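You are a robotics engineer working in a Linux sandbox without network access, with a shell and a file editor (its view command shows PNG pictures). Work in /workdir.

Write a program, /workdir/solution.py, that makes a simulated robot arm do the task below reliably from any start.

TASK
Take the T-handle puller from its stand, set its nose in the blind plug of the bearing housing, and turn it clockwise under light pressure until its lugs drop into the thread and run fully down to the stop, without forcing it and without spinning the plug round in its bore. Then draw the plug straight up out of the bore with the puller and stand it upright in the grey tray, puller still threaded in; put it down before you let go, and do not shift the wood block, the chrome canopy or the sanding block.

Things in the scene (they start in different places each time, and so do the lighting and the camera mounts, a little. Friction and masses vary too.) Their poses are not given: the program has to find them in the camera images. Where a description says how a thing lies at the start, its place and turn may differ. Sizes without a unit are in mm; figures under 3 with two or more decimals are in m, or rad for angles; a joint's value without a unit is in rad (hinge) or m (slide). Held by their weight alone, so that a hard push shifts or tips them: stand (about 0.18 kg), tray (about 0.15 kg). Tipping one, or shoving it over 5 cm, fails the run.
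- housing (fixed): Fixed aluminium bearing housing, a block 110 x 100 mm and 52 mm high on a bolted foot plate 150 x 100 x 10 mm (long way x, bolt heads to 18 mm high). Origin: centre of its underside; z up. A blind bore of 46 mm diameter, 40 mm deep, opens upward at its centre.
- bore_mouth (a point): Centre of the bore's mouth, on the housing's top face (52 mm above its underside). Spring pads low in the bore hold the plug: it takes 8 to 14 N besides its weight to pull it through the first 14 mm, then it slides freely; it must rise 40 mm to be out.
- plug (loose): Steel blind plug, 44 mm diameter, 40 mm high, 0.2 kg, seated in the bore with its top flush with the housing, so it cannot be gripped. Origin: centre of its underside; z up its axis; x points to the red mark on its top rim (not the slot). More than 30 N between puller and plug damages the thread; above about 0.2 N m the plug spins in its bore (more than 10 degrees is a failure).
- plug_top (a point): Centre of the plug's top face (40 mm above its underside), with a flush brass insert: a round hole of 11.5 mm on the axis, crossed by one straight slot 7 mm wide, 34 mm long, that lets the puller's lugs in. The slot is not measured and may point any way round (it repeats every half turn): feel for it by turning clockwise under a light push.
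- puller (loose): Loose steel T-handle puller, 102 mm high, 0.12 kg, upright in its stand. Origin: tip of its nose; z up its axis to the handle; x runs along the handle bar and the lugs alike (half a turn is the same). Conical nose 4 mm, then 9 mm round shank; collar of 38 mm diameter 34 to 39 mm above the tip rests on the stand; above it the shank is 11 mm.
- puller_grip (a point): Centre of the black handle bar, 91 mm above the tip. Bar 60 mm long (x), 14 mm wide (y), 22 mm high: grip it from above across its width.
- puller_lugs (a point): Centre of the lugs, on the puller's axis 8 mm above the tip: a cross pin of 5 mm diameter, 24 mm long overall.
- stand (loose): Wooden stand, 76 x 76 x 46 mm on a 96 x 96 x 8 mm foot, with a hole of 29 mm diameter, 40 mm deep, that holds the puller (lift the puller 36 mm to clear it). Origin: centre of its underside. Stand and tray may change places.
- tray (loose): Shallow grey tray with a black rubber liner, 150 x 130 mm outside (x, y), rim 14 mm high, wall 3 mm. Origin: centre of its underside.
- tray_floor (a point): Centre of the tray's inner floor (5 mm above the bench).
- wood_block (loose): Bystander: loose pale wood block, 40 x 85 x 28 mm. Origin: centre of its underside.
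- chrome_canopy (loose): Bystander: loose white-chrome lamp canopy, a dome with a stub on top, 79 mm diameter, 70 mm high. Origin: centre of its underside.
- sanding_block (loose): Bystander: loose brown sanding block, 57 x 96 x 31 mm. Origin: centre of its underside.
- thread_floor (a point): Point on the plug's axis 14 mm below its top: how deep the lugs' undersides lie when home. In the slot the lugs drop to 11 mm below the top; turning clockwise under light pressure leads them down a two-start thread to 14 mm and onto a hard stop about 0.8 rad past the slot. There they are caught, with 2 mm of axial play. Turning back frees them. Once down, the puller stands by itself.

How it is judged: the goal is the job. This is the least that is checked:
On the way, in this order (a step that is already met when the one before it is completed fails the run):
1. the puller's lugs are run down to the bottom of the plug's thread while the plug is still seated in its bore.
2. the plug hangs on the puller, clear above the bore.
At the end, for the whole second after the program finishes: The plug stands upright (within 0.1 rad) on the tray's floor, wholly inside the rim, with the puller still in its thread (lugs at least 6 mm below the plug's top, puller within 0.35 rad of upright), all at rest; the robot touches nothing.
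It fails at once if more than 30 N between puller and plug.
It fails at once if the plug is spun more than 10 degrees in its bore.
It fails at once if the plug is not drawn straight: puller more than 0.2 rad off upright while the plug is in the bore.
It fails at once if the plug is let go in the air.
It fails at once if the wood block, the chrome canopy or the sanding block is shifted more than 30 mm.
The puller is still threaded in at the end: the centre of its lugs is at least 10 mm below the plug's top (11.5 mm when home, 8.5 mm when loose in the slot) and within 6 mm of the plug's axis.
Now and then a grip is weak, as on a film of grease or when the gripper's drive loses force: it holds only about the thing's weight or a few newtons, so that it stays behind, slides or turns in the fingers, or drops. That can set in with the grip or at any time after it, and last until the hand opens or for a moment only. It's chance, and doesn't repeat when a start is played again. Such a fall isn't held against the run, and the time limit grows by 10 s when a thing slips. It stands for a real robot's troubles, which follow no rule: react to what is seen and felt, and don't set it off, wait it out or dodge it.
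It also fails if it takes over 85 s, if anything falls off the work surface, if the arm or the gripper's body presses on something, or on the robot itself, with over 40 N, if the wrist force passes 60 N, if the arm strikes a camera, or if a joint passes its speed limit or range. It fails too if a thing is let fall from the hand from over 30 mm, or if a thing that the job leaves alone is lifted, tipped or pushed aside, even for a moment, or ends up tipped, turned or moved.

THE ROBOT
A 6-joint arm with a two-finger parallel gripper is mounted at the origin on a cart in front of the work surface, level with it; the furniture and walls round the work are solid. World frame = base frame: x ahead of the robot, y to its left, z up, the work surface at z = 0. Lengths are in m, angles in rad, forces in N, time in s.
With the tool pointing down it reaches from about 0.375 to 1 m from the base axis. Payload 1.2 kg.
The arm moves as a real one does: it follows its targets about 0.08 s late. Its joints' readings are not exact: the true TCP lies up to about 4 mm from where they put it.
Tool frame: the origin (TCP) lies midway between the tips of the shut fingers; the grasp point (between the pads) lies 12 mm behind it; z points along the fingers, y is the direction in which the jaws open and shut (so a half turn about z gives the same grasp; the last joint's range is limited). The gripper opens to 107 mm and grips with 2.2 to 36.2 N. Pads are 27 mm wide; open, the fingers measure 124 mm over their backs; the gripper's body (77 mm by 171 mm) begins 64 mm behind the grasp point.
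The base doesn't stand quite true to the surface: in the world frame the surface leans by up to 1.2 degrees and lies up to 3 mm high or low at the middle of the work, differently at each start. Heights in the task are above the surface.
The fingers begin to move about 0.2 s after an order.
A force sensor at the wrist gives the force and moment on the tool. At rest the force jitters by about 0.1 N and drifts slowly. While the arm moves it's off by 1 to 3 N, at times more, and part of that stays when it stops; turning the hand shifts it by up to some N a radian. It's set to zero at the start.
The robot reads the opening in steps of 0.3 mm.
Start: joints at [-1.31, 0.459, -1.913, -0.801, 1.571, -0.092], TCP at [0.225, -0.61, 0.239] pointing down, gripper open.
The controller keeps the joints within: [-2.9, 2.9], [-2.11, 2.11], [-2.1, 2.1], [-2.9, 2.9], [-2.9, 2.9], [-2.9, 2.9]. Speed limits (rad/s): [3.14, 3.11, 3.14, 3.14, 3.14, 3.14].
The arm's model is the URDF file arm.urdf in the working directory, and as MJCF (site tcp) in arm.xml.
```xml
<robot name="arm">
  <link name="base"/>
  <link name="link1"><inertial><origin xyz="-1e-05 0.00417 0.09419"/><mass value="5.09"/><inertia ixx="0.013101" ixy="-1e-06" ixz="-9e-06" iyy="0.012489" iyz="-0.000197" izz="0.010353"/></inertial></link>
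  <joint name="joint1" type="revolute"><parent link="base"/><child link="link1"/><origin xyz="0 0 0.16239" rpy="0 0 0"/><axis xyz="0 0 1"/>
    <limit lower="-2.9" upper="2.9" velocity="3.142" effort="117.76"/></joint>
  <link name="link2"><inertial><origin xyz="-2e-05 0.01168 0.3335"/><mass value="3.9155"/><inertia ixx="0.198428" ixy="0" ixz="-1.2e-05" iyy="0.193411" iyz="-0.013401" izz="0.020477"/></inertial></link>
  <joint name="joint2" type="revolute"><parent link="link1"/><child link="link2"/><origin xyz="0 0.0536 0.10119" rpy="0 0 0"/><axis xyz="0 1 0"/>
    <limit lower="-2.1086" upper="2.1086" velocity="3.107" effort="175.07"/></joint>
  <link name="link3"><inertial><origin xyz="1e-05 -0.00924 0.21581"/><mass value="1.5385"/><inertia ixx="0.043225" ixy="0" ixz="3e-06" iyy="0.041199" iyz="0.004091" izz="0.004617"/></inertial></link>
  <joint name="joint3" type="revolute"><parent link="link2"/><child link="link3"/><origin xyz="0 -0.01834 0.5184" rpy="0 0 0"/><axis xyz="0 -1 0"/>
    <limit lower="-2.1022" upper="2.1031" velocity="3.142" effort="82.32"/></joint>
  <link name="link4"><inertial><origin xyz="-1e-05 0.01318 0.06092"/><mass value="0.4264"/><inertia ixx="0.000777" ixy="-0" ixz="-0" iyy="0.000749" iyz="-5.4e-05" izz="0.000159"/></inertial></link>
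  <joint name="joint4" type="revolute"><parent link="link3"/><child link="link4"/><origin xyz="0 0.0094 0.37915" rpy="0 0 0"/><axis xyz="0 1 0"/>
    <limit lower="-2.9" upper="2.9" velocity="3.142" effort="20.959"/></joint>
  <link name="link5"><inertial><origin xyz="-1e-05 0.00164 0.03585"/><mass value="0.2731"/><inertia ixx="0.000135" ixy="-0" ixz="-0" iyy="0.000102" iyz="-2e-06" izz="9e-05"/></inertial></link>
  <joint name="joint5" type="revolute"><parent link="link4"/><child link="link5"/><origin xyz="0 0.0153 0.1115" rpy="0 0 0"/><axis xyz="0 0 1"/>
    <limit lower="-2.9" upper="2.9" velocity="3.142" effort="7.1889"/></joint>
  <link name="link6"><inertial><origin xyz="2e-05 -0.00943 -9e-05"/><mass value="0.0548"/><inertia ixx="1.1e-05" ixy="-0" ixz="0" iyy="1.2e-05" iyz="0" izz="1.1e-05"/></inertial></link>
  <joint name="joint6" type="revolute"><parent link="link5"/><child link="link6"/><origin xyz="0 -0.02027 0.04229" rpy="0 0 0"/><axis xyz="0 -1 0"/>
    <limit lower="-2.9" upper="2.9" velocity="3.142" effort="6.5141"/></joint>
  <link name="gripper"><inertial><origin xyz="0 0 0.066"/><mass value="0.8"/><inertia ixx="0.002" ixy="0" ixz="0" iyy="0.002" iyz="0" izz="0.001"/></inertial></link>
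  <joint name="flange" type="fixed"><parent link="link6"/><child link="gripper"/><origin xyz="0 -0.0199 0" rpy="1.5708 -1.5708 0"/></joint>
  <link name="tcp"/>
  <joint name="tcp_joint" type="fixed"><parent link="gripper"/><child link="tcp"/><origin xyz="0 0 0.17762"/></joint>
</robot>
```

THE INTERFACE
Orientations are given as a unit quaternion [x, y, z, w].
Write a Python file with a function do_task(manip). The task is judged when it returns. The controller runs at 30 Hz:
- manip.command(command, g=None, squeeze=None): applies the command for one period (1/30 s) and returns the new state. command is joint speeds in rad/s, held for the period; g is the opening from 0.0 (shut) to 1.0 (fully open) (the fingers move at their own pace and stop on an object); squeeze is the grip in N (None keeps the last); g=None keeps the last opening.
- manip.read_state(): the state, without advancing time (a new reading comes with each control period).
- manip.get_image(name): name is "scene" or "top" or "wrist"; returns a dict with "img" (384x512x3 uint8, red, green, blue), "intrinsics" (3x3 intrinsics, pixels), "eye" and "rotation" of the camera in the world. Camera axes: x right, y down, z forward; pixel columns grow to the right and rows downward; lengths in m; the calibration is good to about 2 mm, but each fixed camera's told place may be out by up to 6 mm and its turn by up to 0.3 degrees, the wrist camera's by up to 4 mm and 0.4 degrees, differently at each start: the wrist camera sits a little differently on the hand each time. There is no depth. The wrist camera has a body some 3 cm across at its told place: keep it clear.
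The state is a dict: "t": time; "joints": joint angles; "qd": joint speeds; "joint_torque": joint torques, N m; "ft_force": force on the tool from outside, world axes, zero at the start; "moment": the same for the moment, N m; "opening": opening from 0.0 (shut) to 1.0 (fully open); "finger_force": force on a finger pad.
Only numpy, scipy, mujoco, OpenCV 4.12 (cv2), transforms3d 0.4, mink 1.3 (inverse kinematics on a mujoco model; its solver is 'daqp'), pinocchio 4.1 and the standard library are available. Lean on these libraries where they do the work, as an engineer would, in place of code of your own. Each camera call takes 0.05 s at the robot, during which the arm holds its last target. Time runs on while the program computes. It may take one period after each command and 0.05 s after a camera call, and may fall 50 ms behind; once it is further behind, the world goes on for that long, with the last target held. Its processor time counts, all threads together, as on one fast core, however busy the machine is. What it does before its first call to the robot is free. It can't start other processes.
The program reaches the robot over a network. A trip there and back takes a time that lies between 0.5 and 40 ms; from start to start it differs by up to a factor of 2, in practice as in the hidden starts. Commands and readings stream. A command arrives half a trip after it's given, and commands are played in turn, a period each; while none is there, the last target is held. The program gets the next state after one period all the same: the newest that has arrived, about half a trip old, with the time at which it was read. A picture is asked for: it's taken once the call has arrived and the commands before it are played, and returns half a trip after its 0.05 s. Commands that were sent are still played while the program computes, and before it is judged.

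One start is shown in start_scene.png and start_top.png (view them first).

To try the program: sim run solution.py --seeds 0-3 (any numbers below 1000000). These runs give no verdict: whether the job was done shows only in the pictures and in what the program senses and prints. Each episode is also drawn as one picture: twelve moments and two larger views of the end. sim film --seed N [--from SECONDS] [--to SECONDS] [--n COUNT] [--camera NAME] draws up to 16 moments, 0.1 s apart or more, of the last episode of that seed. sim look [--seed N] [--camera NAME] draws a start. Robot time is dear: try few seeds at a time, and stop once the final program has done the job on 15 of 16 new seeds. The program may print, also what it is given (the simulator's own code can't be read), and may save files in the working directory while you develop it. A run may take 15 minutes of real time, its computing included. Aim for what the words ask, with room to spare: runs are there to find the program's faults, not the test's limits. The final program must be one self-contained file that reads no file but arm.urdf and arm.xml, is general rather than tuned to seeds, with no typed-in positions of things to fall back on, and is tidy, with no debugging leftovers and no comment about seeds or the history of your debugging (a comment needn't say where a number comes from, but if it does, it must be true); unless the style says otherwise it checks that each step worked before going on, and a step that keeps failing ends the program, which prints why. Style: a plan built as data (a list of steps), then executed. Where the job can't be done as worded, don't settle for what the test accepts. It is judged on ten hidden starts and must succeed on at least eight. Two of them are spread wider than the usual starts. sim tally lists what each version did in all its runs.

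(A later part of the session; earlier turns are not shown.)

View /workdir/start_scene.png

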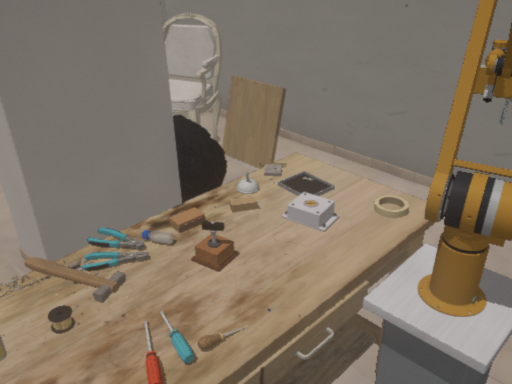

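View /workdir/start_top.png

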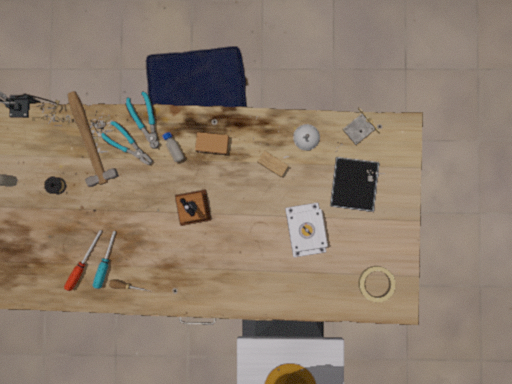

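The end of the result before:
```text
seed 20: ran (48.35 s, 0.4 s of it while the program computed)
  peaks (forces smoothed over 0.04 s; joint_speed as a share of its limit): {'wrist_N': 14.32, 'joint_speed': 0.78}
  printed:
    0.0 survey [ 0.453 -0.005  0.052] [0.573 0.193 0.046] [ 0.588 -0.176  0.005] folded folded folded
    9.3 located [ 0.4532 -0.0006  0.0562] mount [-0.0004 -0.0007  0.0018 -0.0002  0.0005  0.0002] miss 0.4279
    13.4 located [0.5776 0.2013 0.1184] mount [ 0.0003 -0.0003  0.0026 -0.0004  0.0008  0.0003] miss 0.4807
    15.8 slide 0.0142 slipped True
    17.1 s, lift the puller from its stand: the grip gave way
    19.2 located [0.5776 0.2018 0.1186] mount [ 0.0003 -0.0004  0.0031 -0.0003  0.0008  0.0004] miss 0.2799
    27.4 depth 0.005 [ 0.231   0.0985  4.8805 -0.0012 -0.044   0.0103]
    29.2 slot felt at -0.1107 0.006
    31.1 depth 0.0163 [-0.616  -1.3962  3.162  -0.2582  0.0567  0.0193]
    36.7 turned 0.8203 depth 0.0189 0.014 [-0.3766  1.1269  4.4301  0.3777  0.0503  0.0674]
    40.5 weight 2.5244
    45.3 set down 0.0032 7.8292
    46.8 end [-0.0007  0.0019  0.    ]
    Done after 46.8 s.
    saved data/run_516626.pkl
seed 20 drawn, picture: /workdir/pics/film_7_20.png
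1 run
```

View /workdir/pics/film_7_20.png

```bash
cd /workdir; cat > dev/plot.py <<'E'
import pickle,sys,numpy as np,cv2
D=pickle.load(open(sys.argv[1],'rb'));L=D['log'];t0,t1=float(sys.argv[2]),float(sys.argv[3])
t=np.array([l['t'] for l in L]);k=(t>=t0)&(t<=t1)
w=np.array([l['w'] for l in L])
ch=[('F',w[:,:3]),('Mxy',w[:,3:5]),('Mz',w[:,5:]),('z mm',np.array([[l['pos'][2]*1e3] for l in L])),('q6',np.array([[l['joints'][5]] for l in L])),('gap,ff',np.array([[min(l['opening']*107,50),l['finger_force']] for l in L]))]
W,H=1700,180;im=np.full((H*len(ch),W,3),255,'u1');X=lambda t:(t-t0)/(t1-t0)*(W-70)+65
for j,(n,v) in enumerate(ch):
    v=v[k];lo,hi=v.min(),v.max()+1e-9;Y=lambda y:j*H+H-10-(y-lo)/(hi-lo)*(H-20)
    for y in np.linspace(lo,hi,5):
        cv2.line(im,(65,int(Y(y))),(W,int(Y(y))),(225,)*3);cv2.putText(im,'%.3g'%y,(0,int(Y(y))+4),0,.45,(0,0,0))
    for c in range(v.shape[1]): cv2.polylines(im,[np.c_[X(t[k]),Y(v[:,c])].astype('i4')],0,[(0,0,220),(0,150,0),(220,0,0)][c],1,cv2.LINE_AA)
    cv2.putText(im,n,(70,j*H+40),0,.6,(0,0,0))
for s in range(int(t0)+1,int(t1)+1): cv2.putText(im,str(s),(int(X(s)),H*len(ch)-2),0,.4,(0,0,0))
for i,a in D['notes']:
    if a[0]=='==' and i<len(t) and t0<t[i]<t1: cv2.line(im,(int(X(t[i])),0),(int(X(t[i])),9999),(150,150,150));cv2.putText(im,a[1][:12],(int(X(t[i])),12),0,.45,(0,0,0))
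cv2.imwrite('pics/p.png',im)
E
python3 dev/plot.py data/run_516626.pkl 13 47; python3 - <<'E'
import pickle
D=pickle.load(open('data/run_516626.pkl','rb'))
for i,a in D['notes']:
    if a[0] in('cap','slide'): print(i,a)
E
```

View /workdir/pics/p.png

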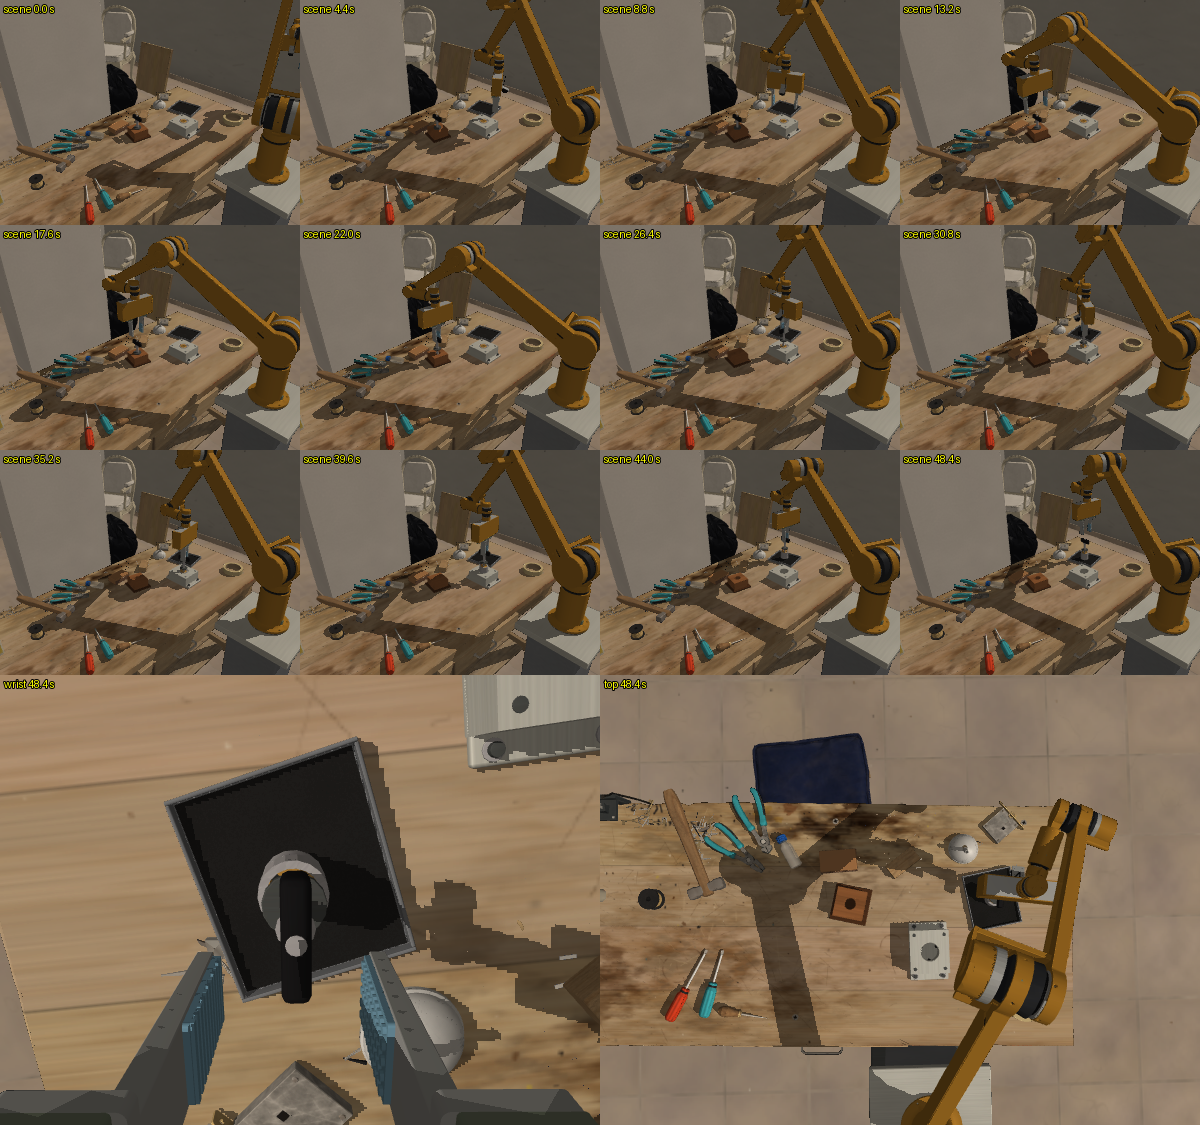

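```text
319 ('cap', 2.588621139526367, np.float64(1.0))
353 ('cap', 2.6165852546691895, np.float64(1.0))
377 ('cap', 2.580967903137207, np.float64(1.0))
435 ('cap', 2.0127034187316895, np.float64(1.0))
435 ('slide', np.float64(0.0), 'slipped', False)
446 ('cap', 1.9540586471557617, np.float64(1.0))
446 ('slide', np.float64(0.014185179999482822), 'slipped', np.True_)
519 ('cap', 2.6662449836730957, np.float64(1.0))
543 ('cap', 2.156374931335449, np.float64(1.0))
600 ('cap', 2.011542797088623, np.float64(1.0))
600 ('slide', np.float64(0.0), 'slipped', False)
611 ('cap', 1.9803695678710938, np.float64(1.0))
611 ('slide', np.float64(6.845002076735773e-05), 'slipped', False)
631 ('cap', 2.01603364944458, np.float64(1.0))
631 ('slide', np.float64(0.00012991225200909007), 'slipped', False)
689 ('cap', 2.6577534675598145, np.float64(1.0))
689 ('slide', np.float64(8.762734840439546e-05), 'slipped', False)
778 ('cap', 2.604973793029785, np.float64(1.0))
778 ('slide', np.float64(2.0554152942858783e-05), 'slipped', False)
831 ('cap', 2.663569927215576, np.float64(1.0))
831 ('slide', np.float64(1.05605341425008e-05), 'slipped', False)
884 ('cap', 2.657536506652832, np.float64(1.0))
884 ('slide', np.float64(3.367727603176274e-05), 'slipped', False)
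884 ('cap', 2.653315544128418, np.float64(1.0))
884 ('slide', np.float64(8.06111423992395e-05), 'slipped', False)
1051 ('cap', 1.9317874908447266, np.float64(1.0))
1051 ('slide', np.float64(-4.9196781659877065e-05), 'slipped', False)
1085 ('cap', 1.9213132858276367, np.float64(1.0))
1085 ('slide', np.float64(-5.695312967865518e-05), 'slipped', False)
1117 ('cap', 1.930929183959961, np.float64(1.0))
1117 ('slide', np.float64(-1.401945893528267e-05), 'slipped', False)
1150 ('cap', 1.966721534729004, np.float64(1.0))
1150 ('slide', np.float64(-5.864797874141625e-05), 'slipped', False)
1222 ('cap', 2.0068912506103516, np.float64(1.0))
1222 ('slide', np.float64(0.0017204422699357291), 'slipped', False)
1297 ('cap', 1.9888901710510254, np.float64(1.0))
1297 ('slide', np.float64(1.629775112640952e-05), 'slipped', False)
1342 ('cap', 2.3491382598876953, np.float64(1.0))
```

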